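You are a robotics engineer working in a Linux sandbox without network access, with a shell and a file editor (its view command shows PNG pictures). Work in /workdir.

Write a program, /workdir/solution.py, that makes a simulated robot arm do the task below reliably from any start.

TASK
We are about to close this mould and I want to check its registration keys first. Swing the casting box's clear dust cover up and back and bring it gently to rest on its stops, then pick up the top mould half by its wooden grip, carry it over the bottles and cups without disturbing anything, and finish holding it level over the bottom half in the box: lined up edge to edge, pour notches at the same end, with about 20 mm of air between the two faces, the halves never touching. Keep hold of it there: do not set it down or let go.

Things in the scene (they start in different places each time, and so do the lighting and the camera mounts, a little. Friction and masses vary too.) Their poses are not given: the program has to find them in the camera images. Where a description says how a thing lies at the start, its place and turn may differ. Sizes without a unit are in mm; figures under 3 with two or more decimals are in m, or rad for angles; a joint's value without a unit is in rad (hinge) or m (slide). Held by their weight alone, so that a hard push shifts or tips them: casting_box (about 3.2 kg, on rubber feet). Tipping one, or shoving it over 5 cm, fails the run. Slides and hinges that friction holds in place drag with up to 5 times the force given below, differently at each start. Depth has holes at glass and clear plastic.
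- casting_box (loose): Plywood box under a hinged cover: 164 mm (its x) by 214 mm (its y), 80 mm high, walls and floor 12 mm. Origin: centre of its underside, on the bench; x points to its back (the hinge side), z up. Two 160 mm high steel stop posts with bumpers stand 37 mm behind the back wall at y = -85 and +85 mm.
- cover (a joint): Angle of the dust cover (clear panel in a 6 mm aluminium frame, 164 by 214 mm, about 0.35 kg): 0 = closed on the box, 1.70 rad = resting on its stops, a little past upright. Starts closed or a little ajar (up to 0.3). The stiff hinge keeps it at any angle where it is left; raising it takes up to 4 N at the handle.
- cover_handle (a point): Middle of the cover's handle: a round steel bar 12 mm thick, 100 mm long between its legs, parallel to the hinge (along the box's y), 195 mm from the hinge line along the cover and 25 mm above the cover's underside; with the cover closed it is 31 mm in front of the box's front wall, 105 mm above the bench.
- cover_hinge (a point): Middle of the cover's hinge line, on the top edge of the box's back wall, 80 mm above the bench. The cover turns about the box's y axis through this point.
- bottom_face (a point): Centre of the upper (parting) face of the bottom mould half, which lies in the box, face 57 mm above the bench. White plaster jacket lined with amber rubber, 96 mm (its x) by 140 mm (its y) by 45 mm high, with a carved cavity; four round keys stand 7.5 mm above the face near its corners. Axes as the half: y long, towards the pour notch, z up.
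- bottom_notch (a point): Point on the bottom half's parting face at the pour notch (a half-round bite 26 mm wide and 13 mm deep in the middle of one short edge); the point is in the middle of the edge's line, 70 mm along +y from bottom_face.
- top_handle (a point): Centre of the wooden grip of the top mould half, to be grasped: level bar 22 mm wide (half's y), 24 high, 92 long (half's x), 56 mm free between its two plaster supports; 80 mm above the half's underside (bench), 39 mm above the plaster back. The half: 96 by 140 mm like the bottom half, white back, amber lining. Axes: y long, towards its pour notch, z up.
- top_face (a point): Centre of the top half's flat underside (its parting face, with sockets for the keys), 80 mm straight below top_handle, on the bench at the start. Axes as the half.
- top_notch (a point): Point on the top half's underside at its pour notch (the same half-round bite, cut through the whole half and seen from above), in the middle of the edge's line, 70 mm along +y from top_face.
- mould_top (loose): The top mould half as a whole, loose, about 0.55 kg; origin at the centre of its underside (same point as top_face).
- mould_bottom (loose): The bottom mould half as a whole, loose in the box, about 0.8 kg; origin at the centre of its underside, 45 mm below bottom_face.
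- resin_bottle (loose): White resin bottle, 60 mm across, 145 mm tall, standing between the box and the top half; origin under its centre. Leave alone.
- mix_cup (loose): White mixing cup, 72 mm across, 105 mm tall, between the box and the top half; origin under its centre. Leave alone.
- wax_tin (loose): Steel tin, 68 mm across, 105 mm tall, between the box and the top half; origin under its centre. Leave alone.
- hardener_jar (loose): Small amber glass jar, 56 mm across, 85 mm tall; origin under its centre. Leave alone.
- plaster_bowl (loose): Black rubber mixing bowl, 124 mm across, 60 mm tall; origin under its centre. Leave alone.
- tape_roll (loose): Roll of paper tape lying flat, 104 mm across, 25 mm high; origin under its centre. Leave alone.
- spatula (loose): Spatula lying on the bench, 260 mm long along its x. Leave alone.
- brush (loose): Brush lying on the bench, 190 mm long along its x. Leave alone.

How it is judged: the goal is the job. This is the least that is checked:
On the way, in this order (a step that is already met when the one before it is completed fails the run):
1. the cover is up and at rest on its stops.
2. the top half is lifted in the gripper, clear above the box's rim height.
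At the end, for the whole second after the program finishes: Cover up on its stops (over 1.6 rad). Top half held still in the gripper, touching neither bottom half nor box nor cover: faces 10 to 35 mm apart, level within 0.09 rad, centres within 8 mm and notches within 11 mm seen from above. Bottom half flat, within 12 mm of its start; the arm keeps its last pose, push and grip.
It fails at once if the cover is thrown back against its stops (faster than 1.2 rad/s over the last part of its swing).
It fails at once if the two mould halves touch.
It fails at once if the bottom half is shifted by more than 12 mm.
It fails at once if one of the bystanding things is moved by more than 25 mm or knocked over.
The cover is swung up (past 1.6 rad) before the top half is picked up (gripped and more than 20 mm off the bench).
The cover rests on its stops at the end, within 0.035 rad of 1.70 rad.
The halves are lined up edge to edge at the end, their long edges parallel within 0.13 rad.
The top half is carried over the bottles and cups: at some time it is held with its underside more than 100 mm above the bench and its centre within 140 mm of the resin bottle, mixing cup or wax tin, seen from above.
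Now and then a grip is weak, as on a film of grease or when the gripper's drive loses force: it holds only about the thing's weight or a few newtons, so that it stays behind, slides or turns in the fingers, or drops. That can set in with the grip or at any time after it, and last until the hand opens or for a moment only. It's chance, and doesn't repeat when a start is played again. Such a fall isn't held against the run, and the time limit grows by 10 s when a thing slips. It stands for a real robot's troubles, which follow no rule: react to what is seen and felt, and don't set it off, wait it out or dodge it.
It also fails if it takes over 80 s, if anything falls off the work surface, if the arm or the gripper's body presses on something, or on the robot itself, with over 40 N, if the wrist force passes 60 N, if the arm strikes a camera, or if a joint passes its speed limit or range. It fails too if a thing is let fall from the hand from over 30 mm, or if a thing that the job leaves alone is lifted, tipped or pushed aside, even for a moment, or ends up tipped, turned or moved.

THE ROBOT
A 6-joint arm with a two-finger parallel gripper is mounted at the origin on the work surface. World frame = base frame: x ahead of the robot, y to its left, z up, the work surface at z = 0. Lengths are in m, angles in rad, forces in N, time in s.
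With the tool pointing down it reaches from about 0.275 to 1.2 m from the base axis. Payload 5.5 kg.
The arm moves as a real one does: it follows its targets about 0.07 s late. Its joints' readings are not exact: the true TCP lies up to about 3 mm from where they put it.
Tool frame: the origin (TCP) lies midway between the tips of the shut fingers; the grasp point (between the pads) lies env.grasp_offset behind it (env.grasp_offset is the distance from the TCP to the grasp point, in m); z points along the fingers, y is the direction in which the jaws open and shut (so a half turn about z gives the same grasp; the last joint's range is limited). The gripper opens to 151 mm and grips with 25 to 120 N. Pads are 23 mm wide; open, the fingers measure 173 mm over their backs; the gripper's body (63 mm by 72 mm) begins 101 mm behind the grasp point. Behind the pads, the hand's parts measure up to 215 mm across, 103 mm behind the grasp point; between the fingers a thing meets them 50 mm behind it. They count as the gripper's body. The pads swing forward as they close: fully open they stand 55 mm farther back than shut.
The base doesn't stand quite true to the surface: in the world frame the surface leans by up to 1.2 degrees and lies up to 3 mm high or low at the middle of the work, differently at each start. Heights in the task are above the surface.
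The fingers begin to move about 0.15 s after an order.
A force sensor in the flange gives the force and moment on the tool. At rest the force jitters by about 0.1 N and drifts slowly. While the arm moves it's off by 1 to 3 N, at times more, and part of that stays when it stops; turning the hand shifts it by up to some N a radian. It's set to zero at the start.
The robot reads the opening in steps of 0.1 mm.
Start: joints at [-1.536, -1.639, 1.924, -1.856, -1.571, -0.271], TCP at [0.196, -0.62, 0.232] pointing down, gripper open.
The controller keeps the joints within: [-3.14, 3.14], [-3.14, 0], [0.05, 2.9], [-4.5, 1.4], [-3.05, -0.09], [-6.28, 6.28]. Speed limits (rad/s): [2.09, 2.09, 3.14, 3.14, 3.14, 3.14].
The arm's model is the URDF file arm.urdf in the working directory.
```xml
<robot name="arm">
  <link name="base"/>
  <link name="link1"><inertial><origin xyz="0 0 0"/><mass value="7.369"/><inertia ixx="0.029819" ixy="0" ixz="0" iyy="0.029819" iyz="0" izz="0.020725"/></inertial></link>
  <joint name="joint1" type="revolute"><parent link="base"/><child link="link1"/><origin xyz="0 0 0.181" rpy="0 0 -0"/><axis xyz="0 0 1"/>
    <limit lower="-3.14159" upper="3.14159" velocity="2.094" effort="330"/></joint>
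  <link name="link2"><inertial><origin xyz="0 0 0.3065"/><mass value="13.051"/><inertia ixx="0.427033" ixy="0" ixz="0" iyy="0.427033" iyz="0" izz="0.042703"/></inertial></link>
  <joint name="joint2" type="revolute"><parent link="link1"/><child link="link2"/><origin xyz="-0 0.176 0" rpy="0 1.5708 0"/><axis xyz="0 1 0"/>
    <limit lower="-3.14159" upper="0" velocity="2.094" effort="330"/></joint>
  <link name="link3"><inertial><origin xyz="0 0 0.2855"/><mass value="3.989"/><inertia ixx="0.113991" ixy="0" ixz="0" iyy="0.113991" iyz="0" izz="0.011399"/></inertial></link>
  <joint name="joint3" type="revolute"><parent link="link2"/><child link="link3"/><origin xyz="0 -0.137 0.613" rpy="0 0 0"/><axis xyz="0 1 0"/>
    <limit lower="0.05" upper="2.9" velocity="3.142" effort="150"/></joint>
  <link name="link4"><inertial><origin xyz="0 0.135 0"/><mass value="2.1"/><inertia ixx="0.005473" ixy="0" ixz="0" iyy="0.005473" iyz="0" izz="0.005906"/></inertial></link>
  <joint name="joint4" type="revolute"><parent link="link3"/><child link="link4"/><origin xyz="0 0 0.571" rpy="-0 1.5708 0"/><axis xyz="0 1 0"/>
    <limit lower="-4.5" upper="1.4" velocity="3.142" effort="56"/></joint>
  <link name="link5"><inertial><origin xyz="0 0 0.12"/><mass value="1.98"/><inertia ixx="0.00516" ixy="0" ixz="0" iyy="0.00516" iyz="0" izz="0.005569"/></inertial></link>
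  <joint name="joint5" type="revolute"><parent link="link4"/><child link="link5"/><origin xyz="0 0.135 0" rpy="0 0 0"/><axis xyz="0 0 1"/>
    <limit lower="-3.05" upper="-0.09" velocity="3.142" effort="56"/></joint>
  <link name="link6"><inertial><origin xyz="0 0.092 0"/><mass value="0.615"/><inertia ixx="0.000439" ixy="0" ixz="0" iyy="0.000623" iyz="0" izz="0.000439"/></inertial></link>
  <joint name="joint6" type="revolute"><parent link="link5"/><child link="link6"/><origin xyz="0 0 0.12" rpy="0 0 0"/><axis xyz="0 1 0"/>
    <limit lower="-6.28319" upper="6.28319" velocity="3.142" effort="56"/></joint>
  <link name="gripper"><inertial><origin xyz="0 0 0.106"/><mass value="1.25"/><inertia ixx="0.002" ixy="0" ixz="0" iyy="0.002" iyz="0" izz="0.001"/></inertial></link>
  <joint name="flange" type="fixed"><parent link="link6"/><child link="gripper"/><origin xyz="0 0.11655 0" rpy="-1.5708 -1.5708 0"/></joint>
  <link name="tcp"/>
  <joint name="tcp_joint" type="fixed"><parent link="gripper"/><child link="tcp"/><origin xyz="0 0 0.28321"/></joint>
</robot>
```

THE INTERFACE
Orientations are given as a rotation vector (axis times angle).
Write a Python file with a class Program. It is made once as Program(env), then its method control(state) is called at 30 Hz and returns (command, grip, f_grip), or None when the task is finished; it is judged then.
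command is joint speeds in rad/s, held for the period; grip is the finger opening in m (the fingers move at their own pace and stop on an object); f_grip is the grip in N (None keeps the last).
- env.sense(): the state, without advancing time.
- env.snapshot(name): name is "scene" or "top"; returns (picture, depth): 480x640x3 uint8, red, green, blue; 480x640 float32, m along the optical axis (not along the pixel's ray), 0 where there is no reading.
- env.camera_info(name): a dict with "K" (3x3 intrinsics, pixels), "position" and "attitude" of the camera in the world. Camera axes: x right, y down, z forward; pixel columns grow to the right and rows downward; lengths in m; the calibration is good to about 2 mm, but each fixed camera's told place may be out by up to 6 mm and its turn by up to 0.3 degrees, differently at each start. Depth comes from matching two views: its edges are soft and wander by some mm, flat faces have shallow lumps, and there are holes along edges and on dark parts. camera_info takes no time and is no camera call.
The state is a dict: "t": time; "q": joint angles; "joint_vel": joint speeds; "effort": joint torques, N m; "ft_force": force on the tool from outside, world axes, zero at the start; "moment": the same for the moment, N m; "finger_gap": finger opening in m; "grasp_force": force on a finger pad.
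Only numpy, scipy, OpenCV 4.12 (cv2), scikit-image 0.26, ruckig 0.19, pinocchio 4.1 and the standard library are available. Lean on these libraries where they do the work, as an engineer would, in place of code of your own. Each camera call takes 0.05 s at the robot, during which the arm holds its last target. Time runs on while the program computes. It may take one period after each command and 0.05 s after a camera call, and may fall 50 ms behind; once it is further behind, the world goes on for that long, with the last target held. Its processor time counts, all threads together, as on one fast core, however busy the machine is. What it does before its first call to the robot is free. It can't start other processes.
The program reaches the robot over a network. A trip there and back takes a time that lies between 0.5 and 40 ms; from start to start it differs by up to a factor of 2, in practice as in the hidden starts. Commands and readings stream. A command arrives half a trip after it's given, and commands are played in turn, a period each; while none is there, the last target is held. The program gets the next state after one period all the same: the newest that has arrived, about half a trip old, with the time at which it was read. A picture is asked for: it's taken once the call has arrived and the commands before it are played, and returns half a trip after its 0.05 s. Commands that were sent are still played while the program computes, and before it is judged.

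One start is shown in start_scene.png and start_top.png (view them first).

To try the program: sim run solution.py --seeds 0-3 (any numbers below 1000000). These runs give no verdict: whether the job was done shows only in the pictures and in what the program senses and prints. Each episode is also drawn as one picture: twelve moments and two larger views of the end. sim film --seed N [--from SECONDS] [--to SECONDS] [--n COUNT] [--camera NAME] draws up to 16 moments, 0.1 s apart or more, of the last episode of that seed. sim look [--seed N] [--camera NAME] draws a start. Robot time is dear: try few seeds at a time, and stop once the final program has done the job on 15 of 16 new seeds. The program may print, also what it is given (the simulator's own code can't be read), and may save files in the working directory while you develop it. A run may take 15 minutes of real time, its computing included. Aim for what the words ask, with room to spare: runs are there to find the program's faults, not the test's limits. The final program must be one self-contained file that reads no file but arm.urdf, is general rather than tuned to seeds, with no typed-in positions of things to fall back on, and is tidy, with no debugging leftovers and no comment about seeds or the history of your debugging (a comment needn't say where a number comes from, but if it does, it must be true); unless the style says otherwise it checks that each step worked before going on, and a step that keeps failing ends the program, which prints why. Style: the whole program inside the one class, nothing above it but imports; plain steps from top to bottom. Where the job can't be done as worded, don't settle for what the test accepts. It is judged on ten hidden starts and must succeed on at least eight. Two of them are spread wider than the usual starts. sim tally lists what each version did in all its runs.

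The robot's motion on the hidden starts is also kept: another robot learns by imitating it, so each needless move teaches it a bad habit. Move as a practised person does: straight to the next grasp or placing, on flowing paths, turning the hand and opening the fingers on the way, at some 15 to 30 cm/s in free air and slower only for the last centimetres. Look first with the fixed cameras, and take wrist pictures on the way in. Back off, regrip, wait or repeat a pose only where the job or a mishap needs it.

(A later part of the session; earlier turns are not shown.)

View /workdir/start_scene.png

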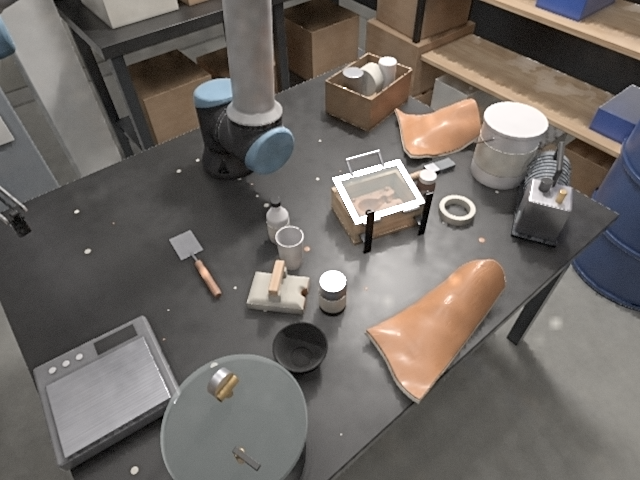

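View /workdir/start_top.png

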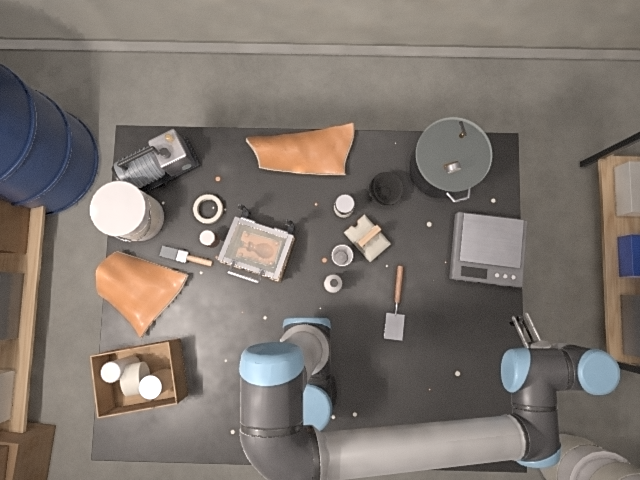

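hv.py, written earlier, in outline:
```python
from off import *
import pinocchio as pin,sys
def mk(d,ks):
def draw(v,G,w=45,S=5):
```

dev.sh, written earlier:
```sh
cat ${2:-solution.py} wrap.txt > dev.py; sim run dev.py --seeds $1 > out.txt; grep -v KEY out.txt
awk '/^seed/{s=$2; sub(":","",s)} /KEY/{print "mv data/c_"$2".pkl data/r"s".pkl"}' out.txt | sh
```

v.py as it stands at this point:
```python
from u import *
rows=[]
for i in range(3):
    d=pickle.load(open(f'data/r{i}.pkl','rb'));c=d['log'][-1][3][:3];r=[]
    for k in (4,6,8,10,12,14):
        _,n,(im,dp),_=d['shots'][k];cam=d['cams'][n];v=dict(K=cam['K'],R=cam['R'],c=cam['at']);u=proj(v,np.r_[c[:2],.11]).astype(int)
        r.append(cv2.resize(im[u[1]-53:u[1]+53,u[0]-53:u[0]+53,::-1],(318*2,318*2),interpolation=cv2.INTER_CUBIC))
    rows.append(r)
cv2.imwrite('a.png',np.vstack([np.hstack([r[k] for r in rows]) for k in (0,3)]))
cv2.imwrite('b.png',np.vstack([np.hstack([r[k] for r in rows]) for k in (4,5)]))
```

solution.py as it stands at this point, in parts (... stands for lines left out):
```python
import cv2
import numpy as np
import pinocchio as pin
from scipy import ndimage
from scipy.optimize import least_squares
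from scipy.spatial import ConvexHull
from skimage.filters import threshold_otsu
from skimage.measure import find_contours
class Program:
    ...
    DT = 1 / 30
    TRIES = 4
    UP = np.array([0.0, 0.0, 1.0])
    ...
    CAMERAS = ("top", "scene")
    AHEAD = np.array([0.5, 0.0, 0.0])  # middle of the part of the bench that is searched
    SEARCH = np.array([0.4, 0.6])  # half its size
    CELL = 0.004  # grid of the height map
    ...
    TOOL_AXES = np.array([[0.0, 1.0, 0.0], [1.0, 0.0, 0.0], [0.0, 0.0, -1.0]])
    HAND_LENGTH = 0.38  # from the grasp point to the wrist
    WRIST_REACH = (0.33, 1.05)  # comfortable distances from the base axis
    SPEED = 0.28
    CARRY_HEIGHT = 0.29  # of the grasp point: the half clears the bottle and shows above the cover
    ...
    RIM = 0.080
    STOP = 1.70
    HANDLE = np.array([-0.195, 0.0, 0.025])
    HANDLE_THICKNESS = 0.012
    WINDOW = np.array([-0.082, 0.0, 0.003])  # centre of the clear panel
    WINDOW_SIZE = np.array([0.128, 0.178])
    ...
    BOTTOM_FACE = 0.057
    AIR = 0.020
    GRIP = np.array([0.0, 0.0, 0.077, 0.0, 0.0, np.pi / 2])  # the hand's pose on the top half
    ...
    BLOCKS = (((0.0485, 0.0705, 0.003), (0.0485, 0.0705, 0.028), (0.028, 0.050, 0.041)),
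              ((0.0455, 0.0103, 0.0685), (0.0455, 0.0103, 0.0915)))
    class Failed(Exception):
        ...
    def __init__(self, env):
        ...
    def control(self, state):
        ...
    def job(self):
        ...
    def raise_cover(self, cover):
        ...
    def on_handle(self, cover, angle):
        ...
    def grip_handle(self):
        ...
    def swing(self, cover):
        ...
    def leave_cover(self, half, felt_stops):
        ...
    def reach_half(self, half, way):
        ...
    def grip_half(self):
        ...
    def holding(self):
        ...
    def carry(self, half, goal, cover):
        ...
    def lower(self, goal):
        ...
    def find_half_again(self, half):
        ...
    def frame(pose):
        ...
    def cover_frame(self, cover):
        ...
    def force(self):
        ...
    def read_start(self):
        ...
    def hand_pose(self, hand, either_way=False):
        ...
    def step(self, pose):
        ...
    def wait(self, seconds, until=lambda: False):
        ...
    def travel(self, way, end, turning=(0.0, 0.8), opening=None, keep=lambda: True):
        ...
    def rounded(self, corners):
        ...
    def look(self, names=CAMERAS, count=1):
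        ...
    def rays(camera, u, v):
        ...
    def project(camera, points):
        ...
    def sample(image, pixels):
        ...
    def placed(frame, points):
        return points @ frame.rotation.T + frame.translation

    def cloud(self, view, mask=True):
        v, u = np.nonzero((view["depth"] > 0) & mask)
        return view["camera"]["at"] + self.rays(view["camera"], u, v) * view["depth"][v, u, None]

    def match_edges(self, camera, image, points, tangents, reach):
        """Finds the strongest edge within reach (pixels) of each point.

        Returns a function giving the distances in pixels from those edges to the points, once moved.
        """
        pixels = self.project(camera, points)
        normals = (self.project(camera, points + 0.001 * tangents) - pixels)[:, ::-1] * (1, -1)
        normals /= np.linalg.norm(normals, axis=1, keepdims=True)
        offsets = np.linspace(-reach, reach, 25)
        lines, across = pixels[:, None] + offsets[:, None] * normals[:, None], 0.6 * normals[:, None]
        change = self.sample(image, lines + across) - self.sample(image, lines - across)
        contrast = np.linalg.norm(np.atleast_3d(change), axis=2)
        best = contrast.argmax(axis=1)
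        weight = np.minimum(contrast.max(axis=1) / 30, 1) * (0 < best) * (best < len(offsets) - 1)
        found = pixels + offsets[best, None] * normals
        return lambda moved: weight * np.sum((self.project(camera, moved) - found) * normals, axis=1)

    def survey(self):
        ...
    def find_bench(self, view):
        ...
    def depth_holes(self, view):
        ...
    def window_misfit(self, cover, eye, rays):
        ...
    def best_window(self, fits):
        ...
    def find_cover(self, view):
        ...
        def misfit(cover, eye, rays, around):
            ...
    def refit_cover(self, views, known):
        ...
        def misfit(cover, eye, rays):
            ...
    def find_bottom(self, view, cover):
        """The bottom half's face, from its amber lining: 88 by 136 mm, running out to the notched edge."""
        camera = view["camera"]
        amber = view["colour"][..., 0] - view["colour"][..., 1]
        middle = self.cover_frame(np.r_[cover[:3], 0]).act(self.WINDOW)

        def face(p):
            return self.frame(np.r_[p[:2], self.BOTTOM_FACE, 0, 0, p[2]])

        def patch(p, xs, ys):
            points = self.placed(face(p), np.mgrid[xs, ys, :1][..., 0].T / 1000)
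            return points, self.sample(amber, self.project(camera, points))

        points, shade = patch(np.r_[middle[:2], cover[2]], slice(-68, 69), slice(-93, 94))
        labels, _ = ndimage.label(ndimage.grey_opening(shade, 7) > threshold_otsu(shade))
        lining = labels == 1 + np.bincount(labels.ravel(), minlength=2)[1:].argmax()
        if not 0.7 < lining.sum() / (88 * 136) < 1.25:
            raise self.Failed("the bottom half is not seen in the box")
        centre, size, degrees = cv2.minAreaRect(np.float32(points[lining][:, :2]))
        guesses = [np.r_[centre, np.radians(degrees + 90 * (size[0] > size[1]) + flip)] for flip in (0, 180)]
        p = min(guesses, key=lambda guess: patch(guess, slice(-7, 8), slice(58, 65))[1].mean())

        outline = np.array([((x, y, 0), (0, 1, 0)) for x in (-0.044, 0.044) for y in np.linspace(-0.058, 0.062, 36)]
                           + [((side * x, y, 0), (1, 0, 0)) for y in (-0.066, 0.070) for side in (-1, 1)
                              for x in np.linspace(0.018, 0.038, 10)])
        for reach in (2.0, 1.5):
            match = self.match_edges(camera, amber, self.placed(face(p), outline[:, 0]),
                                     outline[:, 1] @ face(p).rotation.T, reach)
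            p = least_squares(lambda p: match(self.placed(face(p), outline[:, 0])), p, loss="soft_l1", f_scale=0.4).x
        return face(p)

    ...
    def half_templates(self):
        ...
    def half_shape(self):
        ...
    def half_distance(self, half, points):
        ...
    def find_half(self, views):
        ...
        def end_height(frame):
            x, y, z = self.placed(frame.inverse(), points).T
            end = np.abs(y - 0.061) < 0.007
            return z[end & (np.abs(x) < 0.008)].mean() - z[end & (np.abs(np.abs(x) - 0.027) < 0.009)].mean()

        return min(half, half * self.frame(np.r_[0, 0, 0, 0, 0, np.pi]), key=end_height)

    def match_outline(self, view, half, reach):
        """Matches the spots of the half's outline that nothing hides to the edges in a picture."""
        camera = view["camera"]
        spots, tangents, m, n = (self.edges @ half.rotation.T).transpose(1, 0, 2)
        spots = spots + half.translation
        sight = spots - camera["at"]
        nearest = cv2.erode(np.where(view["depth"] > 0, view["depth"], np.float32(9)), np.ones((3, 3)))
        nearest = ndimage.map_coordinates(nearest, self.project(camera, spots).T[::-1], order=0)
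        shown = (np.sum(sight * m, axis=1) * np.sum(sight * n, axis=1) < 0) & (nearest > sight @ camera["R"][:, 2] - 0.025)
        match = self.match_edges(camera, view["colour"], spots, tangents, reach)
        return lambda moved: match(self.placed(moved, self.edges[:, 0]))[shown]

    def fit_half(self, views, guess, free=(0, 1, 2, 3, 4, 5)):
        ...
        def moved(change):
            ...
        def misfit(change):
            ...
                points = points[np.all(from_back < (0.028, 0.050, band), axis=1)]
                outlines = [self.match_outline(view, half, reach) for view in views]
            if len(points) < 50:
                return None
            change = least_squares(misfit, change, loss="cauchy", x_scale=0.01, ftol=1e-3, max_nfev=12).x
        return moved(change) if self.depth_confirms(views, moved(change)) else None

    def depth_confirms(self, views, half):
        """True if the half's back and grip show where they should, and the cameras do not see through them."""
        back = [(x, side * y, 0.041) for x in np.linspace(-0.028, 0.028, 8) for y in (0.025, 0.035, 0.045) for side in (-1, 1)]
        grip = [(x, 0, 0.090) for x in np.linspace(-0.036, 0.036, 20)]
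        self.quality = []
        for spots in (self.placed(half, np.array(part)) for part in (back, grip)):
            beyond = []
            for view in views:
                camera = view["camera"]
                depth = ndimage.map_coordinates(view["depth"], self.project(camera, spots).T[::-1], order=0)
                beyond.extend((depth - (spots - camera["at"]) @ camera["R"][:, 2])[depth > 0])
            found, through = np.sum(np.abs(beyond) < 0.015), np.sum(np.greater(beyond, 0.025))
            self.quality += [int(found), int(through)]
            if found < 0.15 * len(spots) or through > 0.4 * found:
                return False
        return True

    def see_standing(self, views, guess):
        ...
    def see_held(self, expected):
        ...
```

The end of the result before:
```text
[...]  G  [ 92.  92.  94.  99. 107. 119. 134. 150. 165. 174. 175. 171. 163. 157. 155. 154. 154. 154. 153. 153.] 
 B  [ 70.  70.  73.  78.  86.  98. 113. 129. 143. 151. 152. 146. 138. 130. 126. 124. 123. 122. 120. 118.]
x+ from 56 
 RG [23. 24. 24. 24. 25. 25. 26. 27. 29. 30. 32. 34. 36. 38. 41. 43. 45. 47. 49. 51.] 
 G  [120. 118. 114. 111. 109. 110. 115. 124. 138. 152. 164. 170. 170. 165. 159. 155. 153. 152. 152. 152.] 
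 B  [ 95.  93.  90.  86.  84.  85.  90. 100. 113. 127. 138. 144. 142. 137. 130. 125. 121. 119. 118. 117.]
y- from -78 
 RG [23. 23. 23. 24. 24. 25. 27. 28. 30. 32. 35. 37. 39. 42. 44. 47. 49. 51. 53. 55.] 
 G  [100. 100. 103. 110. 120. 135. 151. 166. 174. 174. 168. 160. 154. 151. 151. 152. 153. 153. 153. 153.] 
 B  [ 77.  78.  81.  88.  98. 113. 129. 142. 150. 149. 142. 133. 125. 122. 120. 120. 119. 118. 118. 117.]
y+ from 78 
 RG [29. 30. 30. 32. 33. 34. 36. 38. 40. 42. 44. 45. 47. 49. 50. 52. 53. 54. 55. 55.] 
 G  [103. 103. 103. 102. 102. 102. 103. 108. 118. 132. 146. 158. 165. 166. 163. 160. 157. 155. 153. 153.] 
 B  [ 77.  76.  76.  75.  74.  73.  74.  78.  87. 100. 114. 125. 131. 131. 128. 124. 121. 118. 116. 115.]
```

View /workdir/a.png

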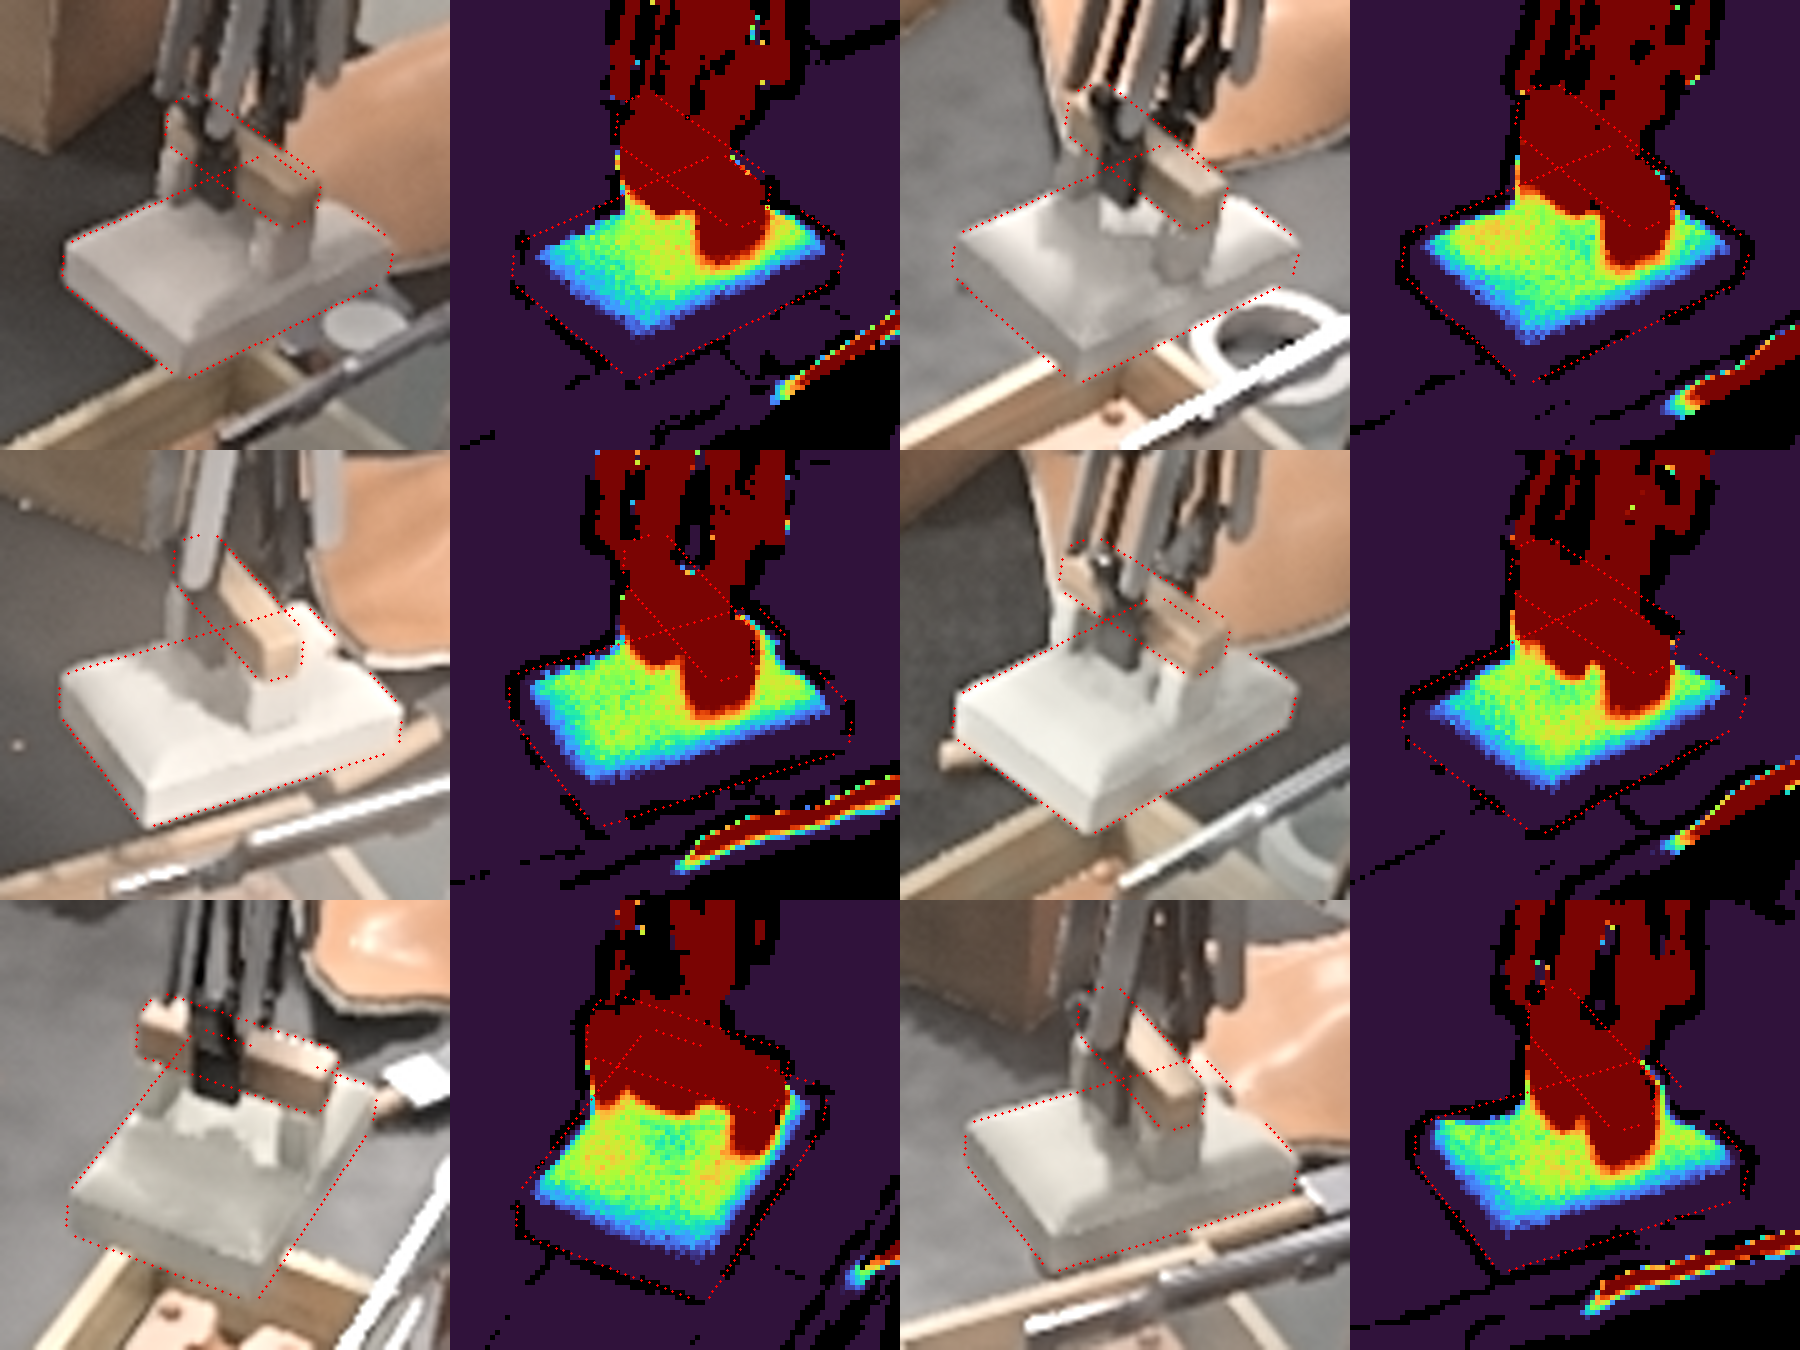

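```bash
cd /workdir; python - <<'E'
s=open('solution.py').read()
a=s.index("        outline = np.array([((x, y, 0), (0, 1, 0))");b=s.index("        return face(p)\n")
s=s[:a]+'''        p[:2] = face(p).act(np.array([0, -0.003, 0]))[:2]  # the lining runs out to the notched edge only

        outline = np.array([((x, y, 0), (0, 1, 0)) for x in (-0.049, 0.049) for y in np.linspace(-0.064, 0.064, 36)]
                           + [((side * x, y, 0), (1, 0, 0)) for y in (-0.071, 0.071) for side in (-1, 1)
                              for x in np.linspace(0.017, 0.042, 10)])
        for reach in (1.5, 1.0):
            match = self.match_edges(camera, view["colour"], self.placed(face(p), outline[:, 0]),
                                     outline[:, 1] @ face(p).rotation.T, reach)
            p = least_squares(lambda p: match(self.placed(face(p), outline[:, 0])), p, loss="soft_l1", f_scale=0.4).x
'''+s[b:]
s=s.replace("mean())\n\n        p[:2]","mean())\n        p[:2]")
s=s.replace("from its amber lining: 88 by 136 mm, running out to the notched edge.","found by its amber lining and its notch, then fitted to its outline.")
a=s.index("    def match_edges");b=s.index("        best = contrast.argmax")
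s=s[:a]+'''    def project_edges(self, camera, points, tangents):
        pixels = self.project(camera, points)
        normals = (self.project(camera, points + 0.001 * tangents) - pixels)[:, ::-1] * (1, -1)
        return pixels, normals / np.linalg.norm(normals, axis=1, keepdims=True)

    def contrast(self, image, pixels, normals):
        """The change of colour along each normal, at a row of pixels for each."""
        across = 0.6 * normals[:, None]
        return np.linalg.norm(self.sample(image, pixels + across) - self.sample(image, pixels - across), axis=2)

    def match_edges(self, camera, image, points, tangents, reach):
        """Finds the strongest edge within reach (pixels) of each point.

        Returns a function giving the distances in pixels from those edges to the points, once moved.
        """
        pixels, normals = self.project_edges(camera, points, tangents)
        offsets = np.linspace(-reach, reach, 25)
        contrast = self.contrast(image, pixels[:, None] + offsets[:, None] * normals[:, None], normals)
'''+s[b:]
a=s.index("    def match_outline");b=s.index("    def depth_confirms")
s=s[:a]+'''    def outline(self, view, half):
        """The half's edge spots, their tangents, and which of them are on its outline with nothing in front."""
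        camera = view["camera"]
        spots, tangents, m, n = (self.edges @ half.rotation.T).transpose(1, 0, 2)
        spots = spots + half.translation
        sight = spots - camera["at"]
        nearest = cv2.erode(np.where(view["depth"] > 0, view["depth"], np.float32(np.inf)), np.ones((3, 3)))
        nearest = ndimage.map_coordinates(nearest, self.project(camera, spots).T[::-1], order=0)
        grazed = np.sum(sight * m, axis=1) * np.sum(sight * n, axis=1) < 0
        return spots, tangents, grazed & (nearest > sight @ camera["R"][:, 2] - 0.025)

    def snap_outline(self, view, half):
        """Slides the half across the line of sight to where its whole outline has the most contrast."""
        camera = view["camera"]
        spots, tangents, shown = self.outline(view, half)
        pixels, normals = self.project_edges(camera, spots, tangents)
        shifts = np.mgrid[-4:4.1:0.5, -4:4.1:0.5].reshape(2, -1).T
        score = np.tanh(self.contrast(view["colour"], pixels[:, None] + shifts, normals) / 40)[shown].sum(axis=0)
        pixel_size = (half.translation - camera["at"]) @ camera["R"][:, 2] / camera["K"][0, 0]
        return pin.SE3(half.rotation, half.translation + pixel_size * camera["R"][:, :2] @ shifts[score.argmax()])

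    def adjust_half(self, half, free, points, views=(), reach=0.0):
        """One least-squares step of the half's free pose parts towards depth points and its outline in views."""
        matches = []
        for view in views:
            spots, tangents, shown = self.outline(view, half)
            matches.append((self.match_edges(view["camera"], view["colour"], spots, tangents, reach), shown))
        scale = np.diag([1, 1, 1, 20, 20, 20])[:, free]

        def misfit(change):
            moved = half * self.frame(scale @ change)
            spots = self.placed(moved, self.edges[:, 0])
            return np.concatenate([self.half_distance(moved, points) / 0.004, change / 0.005,
                                   *(match(spots)[shown] / 0.4 for match, shown in matches)])

        fit = least_squares(misfit, np.zeros(len(free)), loss="cauchy", x_scale=0.005, ftol=1e-3, max_nfev=12)
        return half * self.frame(scale @ fit.x)

    def fit_half(self, views, half, free=(0, 1, 2, 3, 4, 5)):
        """Fits the top half near a guess: first to the depth, then to its outline and its flat back.

        Only the listed parts of its pose are fitted. Returns None if the half is not there.
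        """
        steps = [cv2.morphologyEx(cv2.medianBlur(view["depth"], 3), cv2.MORPH_GRADIENT, np.ones((3, 3)))
                 for view in views]
        cloud = np.vstack([self.cloud(view, step < 0.012) for view, step in zip(views, steps)])
        cloud = cloud[(np.linalg.norm(cloud - half.translation, axis=1) < 0.14) & (cloud[:, 2] > 0.012)]
        for band in (0.03, 0.015, 0.008):
            half = self.adjust_half(half, free, cloud[np.abs(self.half_distance(half, cloud)) < band])
        half = self.snap_outline(views[0], half)
        for reach in (2.0, 1.5, 1.2):
            on_back = np.abs(self.placed(half.inverse(), cloud) - (0, 0, 0.041)) < (0.024, 0.046, 0.008)
            half = self.adjust_half(half, free, cloud[on_back.all(axis=1)], views, reach)
        return half if self.depth_confirms(views, half) else None

'''+s[b:]
open('solution.py','w').write(s)
E
cat > hw.py <<'E'
from hv import *
def topcheck(d,G):
    v=mk(d,(-6,-5));cam=v['camera'];sp,T,sh=p.outline(v,G);E=p.edges[:,0];out=[]
    for m,ax in((E[:,0]>.048,np.array([1,0,0])),(E[:,1]<-.07,np.array([0,1,0]))):
        m=m&sh&(abs(p.edges[:,1,2])<.1)&(E[:,1]<-.03);o=np.arange(-9,9.1,.25)/1e3
        if m.sum()<3:out.append(np.nan);continue
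        g=p.sample(v['colour'],p.project(cam,sp[m][:,None]+o[:,None]*(G.rotation@ax))).mean((0,2));g=ni.gaussian_filter1d(g,3,order=1)*(-1 if ax[0] else 1);out.append(o[g.argmax()] if g.max()>1 else np.nan)
    return np.array(out)
if __name__=='__main__':
 rng=np.random.default_rng(0);O=[]
 for i in sys.argv[1:]:
    d=pickle.load(open(f'data/r{i}.pkl','rb'));v=mk(d,(6,7));N=nominal(d,6);B=pin.SE3(d['bottom'][0])
    B2=p.find_bottom(mk(d,(4,)),np.r_[B.act(np.array([.082,0,0]))[:2],pin.rpy.matrixToRpy(B.rotation)[2],1.7]);db=B.actInv(B2)
    F=p.fit_half([v],N,free=(0,1,2));R=[p.fit_half([v],N*p.frame(np.r_[rng.uniform(-.012,.012,3),0,0,0]),free=(0,1,2)) for _ in range(8)]
    sp=max(99 if r is None else np.linalg.norm(r.translation-F.translation)*1e3 for r in R)
    G=nominal(d,-6)*N.actInv(F);t=topcheck(d,G)
    O.append(np.r_[db.translation[:2],pin.log3(db.rotation)[2],N.actInv(F).translation,t,B2.actInv(G).translation[:2]+t]*1e3)
    print(i,'dB',O[-1][:3],'held',O[-1][3:6],'spread %.1f'%sp,'top-scene',O[-1][6:8],'final err by top',O[-1][8:])
 print(np.nanmean(O,0),np.nanstd(O,0))
E
export OMP_NUM_THREADS=1 OPENBLAS_NUM_THREADS=1; python hw.py 3 4 5 6 7 8 9 10
```

```text
3 dB [-0.9 -1.8  6.6] held [ 0.2  0.7 -2.3] spread 0.1 top-scene [ 3.5 -1.5] final err by top [4.4 0.3]
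4 dB [-0.4 -2.7 -3.7] held [-2.1  2.6 -0.7] spread 0.1 top-scene [ 1.5 -7.5] final err by top [ 2.2 -5.2]
5 dB [ -2.8  -2.3 -10.5] held [-0.7  1.1 -3.8] spread 0.1 top-scene [3.2 nan] final err by top [5.9 nan]
6 dB [-1.4 -1.8  9.5] held [ 1.1  1.4 -4.5] spread 0.1 top-scene [4.2 nan] final err by top [5.6 nan]
7 dB [-1.5 -2.   8.7] held [-1.8  3.8 -1.3] spread 0.1 top-scene [ 4.  -6.2] final err by top [ 5.5 -4.3]
8 dB [ -0.8  -2.1 -12.1] held [ 1.1  2.2 -3.7] spread 0.1 top-scene [ 3. nan] final err by top [3.7 nan]
9 dB [-1.  -1.7  5.1] held [ 5.4  3.5 -3.1] spread 0.1 top-scene [-3.2 -4. ] final err by top [-2.4 -1.8]
10 dB [-0.6 -2.  -9. ] held [-3.8  7.8 -0.5] spread 0.1 top-scene [ 4.8 -0.2] final err by top [5.4 1.6]
[-1.2 -2.  -0.7 -0.1  2.9 -2.5  2.6 -3.9  3.8 -1.9] [0.7 0.3 8.5 2.6 2.1 1.4 2.4 2.7 2.6 2.6]
```

```bash
cd /workdir; cp wrap.txt wrap0.txt; python - <<'E'
s=open('wrap.txt').read()
s=s.replace("        s.look(count=1)\n","""        s.look(count=1)
        H=s.frame(s.pose); H=pin.SE3(pin.exp3(-0.6*s.b[0][:3,0])@H.rotation,H.translation+[0,0,.13])
        yield from s.travel([],s.hand_pose(H),(0.5,1))
        yield from s.wait(0.3)
        s.look(count=1)
""")
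open('wrap.txt','w').write(s)
E
sh dev.sh 11-18 | grep -v -e drawn -e printed
cat > hx.py <<'E'
from hw import *
O=[];T=[]
for i in sys.argv[1:]:
    d=pickle.load(open(f'data/r{i}.pkl','rb'));v=mk(d,(-10,-9));N=nominal(d,-10);F=p.fit_half([v],N,free=(0,1,2));rel=N.actInv(F)
    G=nominal(d,-2)*rel;t,s=mk(d,(-2,)),mk(d,(-1,));A=p.snap_outline(t,G);e=np.zeros((0,3))
    for r in(2,1.5,1.2):A=p.adjust_half(A,(0,1,2),e,[t],r)
    for r in(2,1.5,1.2):A=p.adjust_half(A,(0,1,2),e,[t,s],r)
    ray=F.translation-s['camera']['at'];ray/=np.linalg.norm(ray);D=A.translation-G.translation
    d['shots']=d['shots'][:-2]
    O.append(np.r_[rel.translation,D,D@ray,topcheck(d,nominal(d,-6)*rel)]*1e3);print(i,O[-1]);T.append(np.hstack([draw(t,A)[:,:450],draw(s,A)[:,:450]]))
print(np.nanmean(O,0),np.nanstd(O,0))
cv2.imwrite('a.png',np.vstack([np.hstack(T[i:i+2]) for i in range(0,6,2)]))
E
export OMP_NUM_THREADS=1 OPENBLAS_NUM_THREADS=1; python hx.py 11 12 13 14 15 16 17 18
```

View /workdir/a.png

```text
seed 11: ran (20.37 s, 0.33 s of it while the program computed)
  peaks (forces smoothed over 0.04 s; joint_speed as a share of its limit): {'wrist_N': 17.71, 'joint_speed': 0.47}
    fit 0.0 {} [72, 0, 40, 0] [-0.0, 2.1, -0.8, -6.3, -11.2, 35.2]
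    cover [0.665, 0.122, 0.052, 0.29] [-1.5, -0.5, -4.6, 1709.6]
    bottom [-85.1, 3.0, -28.0]
    fit 14.8 {'free': (0, 1, 2, 4)} [25, 0, 8, 0] [-12.5, 2.2, -3.8, -0.0, 1.6, 0.0]
    fit 14.8 {'free': (0, 1, 2)} [25, 0, 8, 0] [-12.4, 2.3, -3.8, 0.0, -0.0, 0.0]
    Done: the cover stands at 1.710 rad and the top half is held over the bottom half.
seed 12: ran (20.29 s, 0.28 s of it while the program computed)
  peaks (forces smoothed over 0.04 s; joint_speed as a share of its limit): {'wrist_N': 15.36, 'joint_speed': 0.45}
    fit 0.0 {} [87, 0, 40, 0] [-0.6, 3.3, -0.8, 10.6, -17.8, 54.7]
    cover [0.67, 0.18, -0.173, 0.27] [-1.3, 0.4, 1.1, 1710.3]
    bottom [-82.4, -4.0, -37.9]
    fit 14.7 {'free': (0, 1, 2, 4)} [26, 2, 13, 0] [3.4, 4.8, -2.2, 0.0, 16.1, 0.0]
    fit 14.7 {'free': (0, 1, 2)} [26, 2, 13, 0] [3.9, 4.7, -2.2, 0.0, -0.0, 0.0]
    Done: the cover stands at 1.710 rad and the top half is held over the bottom half.
seed 13: ran (20.18 s, 0.27 s of it while the program computed)
  peaks (forces smoothed over 0.04 s; joint_speed as a share of its limit): {'wrist_N': 12.08, 'joint_speed': 0.42}
    fit 0.0 {} [76, 0, 40, 0] [-1.3, 0.9, -0.4, 7.8, 3.2, 37.4]
    cover [0.657, 0.106, -0.537, 0.274] [1.0, -0.1, 0.5, 1694.6]
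    bottom [-87.0, 3.2, -46.9]
    fit 14.6 {'free': (0, 1, 2, 4)} [40, 2, 20, 0] [-1.5, 4.9, -2.3, 0.0, 38.2, 0.0]
    fit 14.6 {'free': (0, 1, 2)} [41, 0, 20, 0] [0.3, 4.9, -2.4, 0.0, -0.0, 0.0]
    Done: the cover stands at 1.695 rad and the top half is held over the bottom half.
seed 14: ran (20.46 s, 0.28 s of it while the program computed)
  peaks (forces smoothed over 0.04 s; joint_speed as a share of its limit): {'wrist_N': 17.11, 'joint_speed': 0.66}
    fit 0.0 {} [92, 0, 40, 0] [3.2, -2.9, 0.3, 10.4, 10.7, -8.1]
    cover [0.603, 0.126, 0.227, 0.138] [-1.3, -0.6, -0.6, 1711.0]
    bottom [-80.6, -0.1, 18.4]
    fit 14.8 {'free': (0, 1, 2, 4)} [25, 0, 5, 0] [-1.9, 5.7, -0.5, -0.0, -7.7, 0.0]
    fit 14.8 {'free': (0, 1, 2)} [25, 0, 5, 0] [-2.1, 5.6, -0.5, 0.0, -0.0, 0.0]
    Done: the cover stands at 1.711 rad and the top half is held over the bottom half.
seed 15: ran (20.35 s, 0.24 s of it while the program computed)
  peaks (forces smoothed over 0.04 s; joint_speed as a share of its limit): {'wrist_N': 17.23, 'joint_speed': 0.73}
    fit 0.0 {} [96, 0, 40, 0] [-2.1, -2.8, -0.3, -19.6, 39.0, -6.5]
    cover [0.608, 0.219, 0.157, 0.142] [-0.9, 0.4, 3.1, 1710.9]
    bottom [-81.2, -5.2, -16.3]
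    fit 14.8 {'free': (0, 1, 2, 4)} [24, 0, 6, 0] [2.6, 6.3, -2.8, -0.0, 7.4, 0.0]
    fit 14.8 {'free': (0, 1, 2)} [24, 0, 6, 0] [2.9, 6.3, -2.8, 0.0, -0.0, 0.0]
    Done: the cover stands at 1.711 rad and the top half is held over the bottom half.
seed 16: ran (17.43 s, 0.29 s of it while the program computed)
  peaks (forces smoothed over 0.04 s; joint_speed as a share of its limit): {'wrist_N': 16.25, 'joint_speed': 0.47}
    fit 0.0 {} [84, 0, 40, 0] [-0.3, 0.0, -1.3, -5.1, 4.7, 47.0]
    cover [0.634, 0.212, 0.402, 0.016] [3.1, 1.5, 0.5, 1681.8]
    bottom [-86.8, -5.9, 29.5]
    fit 16.0 {'free': (0, 1, 2, 4)} [24, 0, 5, 2] [1.0, 0.7, -4.1, -0.0, 11.3, 0.0]
    fit 16.0 {'free': (0, 1, 2)} [24, 0, 5, 3] None
    Stopped: the top half cannot be made out in the hand
seed 17: ran (20.83 s, 0.33 s of it while the program computed)
  peaks (forces smoothed over 0.04 s; joint_speed as a share of its limit): {'wrist_N': 17.61, 'joint_speed': 0.48}
    fit 0.0 {} [96, 0, 40, 0] [4.8, 1.1, 0.4, -10.3, -18.0, 22.3]
    cover [0.668, 0.206, -0.048, 0.243] [-1.4, 0.0, -0.1, 1710.1]
    bottom [-81.9, 2.3, -32.7]
    fit 15.3 {'free': (0, 1, 2, 4)} [25, 0, 12, 0] [-0.9, 5.9, -1.0, -0.0, 3.1, 0.0]
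    fit 15.3 {'free': (0, 1, 2)} [25, 0, 12, 0] [-0.9, 6.1, -1.0, 0.0, -0.0, 0.0]
    Done: the cover stands at 1.710 rad and the top half is held over the bottom half.
seed 18: ran (19.76 s, 0.45 s of it while the program computed)
  peaks (forces smoothed over 0.04 s; joint_speed as a share of its limit): {'wrist_N': 17.55, 'joint_speed': 0.47}
    fit 0.0 {} [94, 0, 40, 0] [3.4, 0.5, -1.3, 6.1, -11.0, -85.8]
    cover [0.677, 0.141, -0.023, 0.284] [-0.7, 0.4, -0.2, 1713.6]
    bottom [-83.4, -2.3, 47.5]
    fit 14.1 {'free': (0, 1, 2, 4)} [25, 0, 9, 0] [-0.7, 7.2, -1.8, 0.0, 8.1, 0.0]
    fit 14.1 {'free': (0, 1, 2)} [24, 0, 9, 0] [-0.5, 7.2, -1.8, 0.0, -0.0, 0.0]
    Done: the cover stands at 1.714 rad and the top half is held over the bottom half.
8 run
11 [-12.4   2.3  -3.8   7.6   1.7 -30.3  17.5  -2.8   nan]
12 [  3.9   4.7  -2.2   6.7   3.1 -21.9  12.9   3.8  -4. ]
13 [ 0.3  4.9 -2.4  7.   0.8 -5.7  0.7  4.8  nan]
14 [-2.1  5.6 -0.5  2.2 -2.6 -1.3 -1.8  1.2 -2.8]
15 [ 2.9  6.3 -2.8  4.8  0.6 -7.8  2.7  2.8 -4.8]
Traceback (most recent call last):
  File "/workdir/hx.py", line 4, in <module>
    d=pickle.load(open(f'data/r{i}.pkl','rb'));v=mk(d,(-10,-9));N=nominal(d,-10);F=p.fit_half([v],N,free=(0,1,2));rel=N.actInv(F)
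                                                 ~~^^^^^^^^^^^^
  File "/workdir/hv.py", line 5, in mk
    S=[d['shots'][k] for k in ks];D=np.array([s[2][1] for s in S])
       ~~~~~~~~~~^^^
IndexError: list index out of range
```

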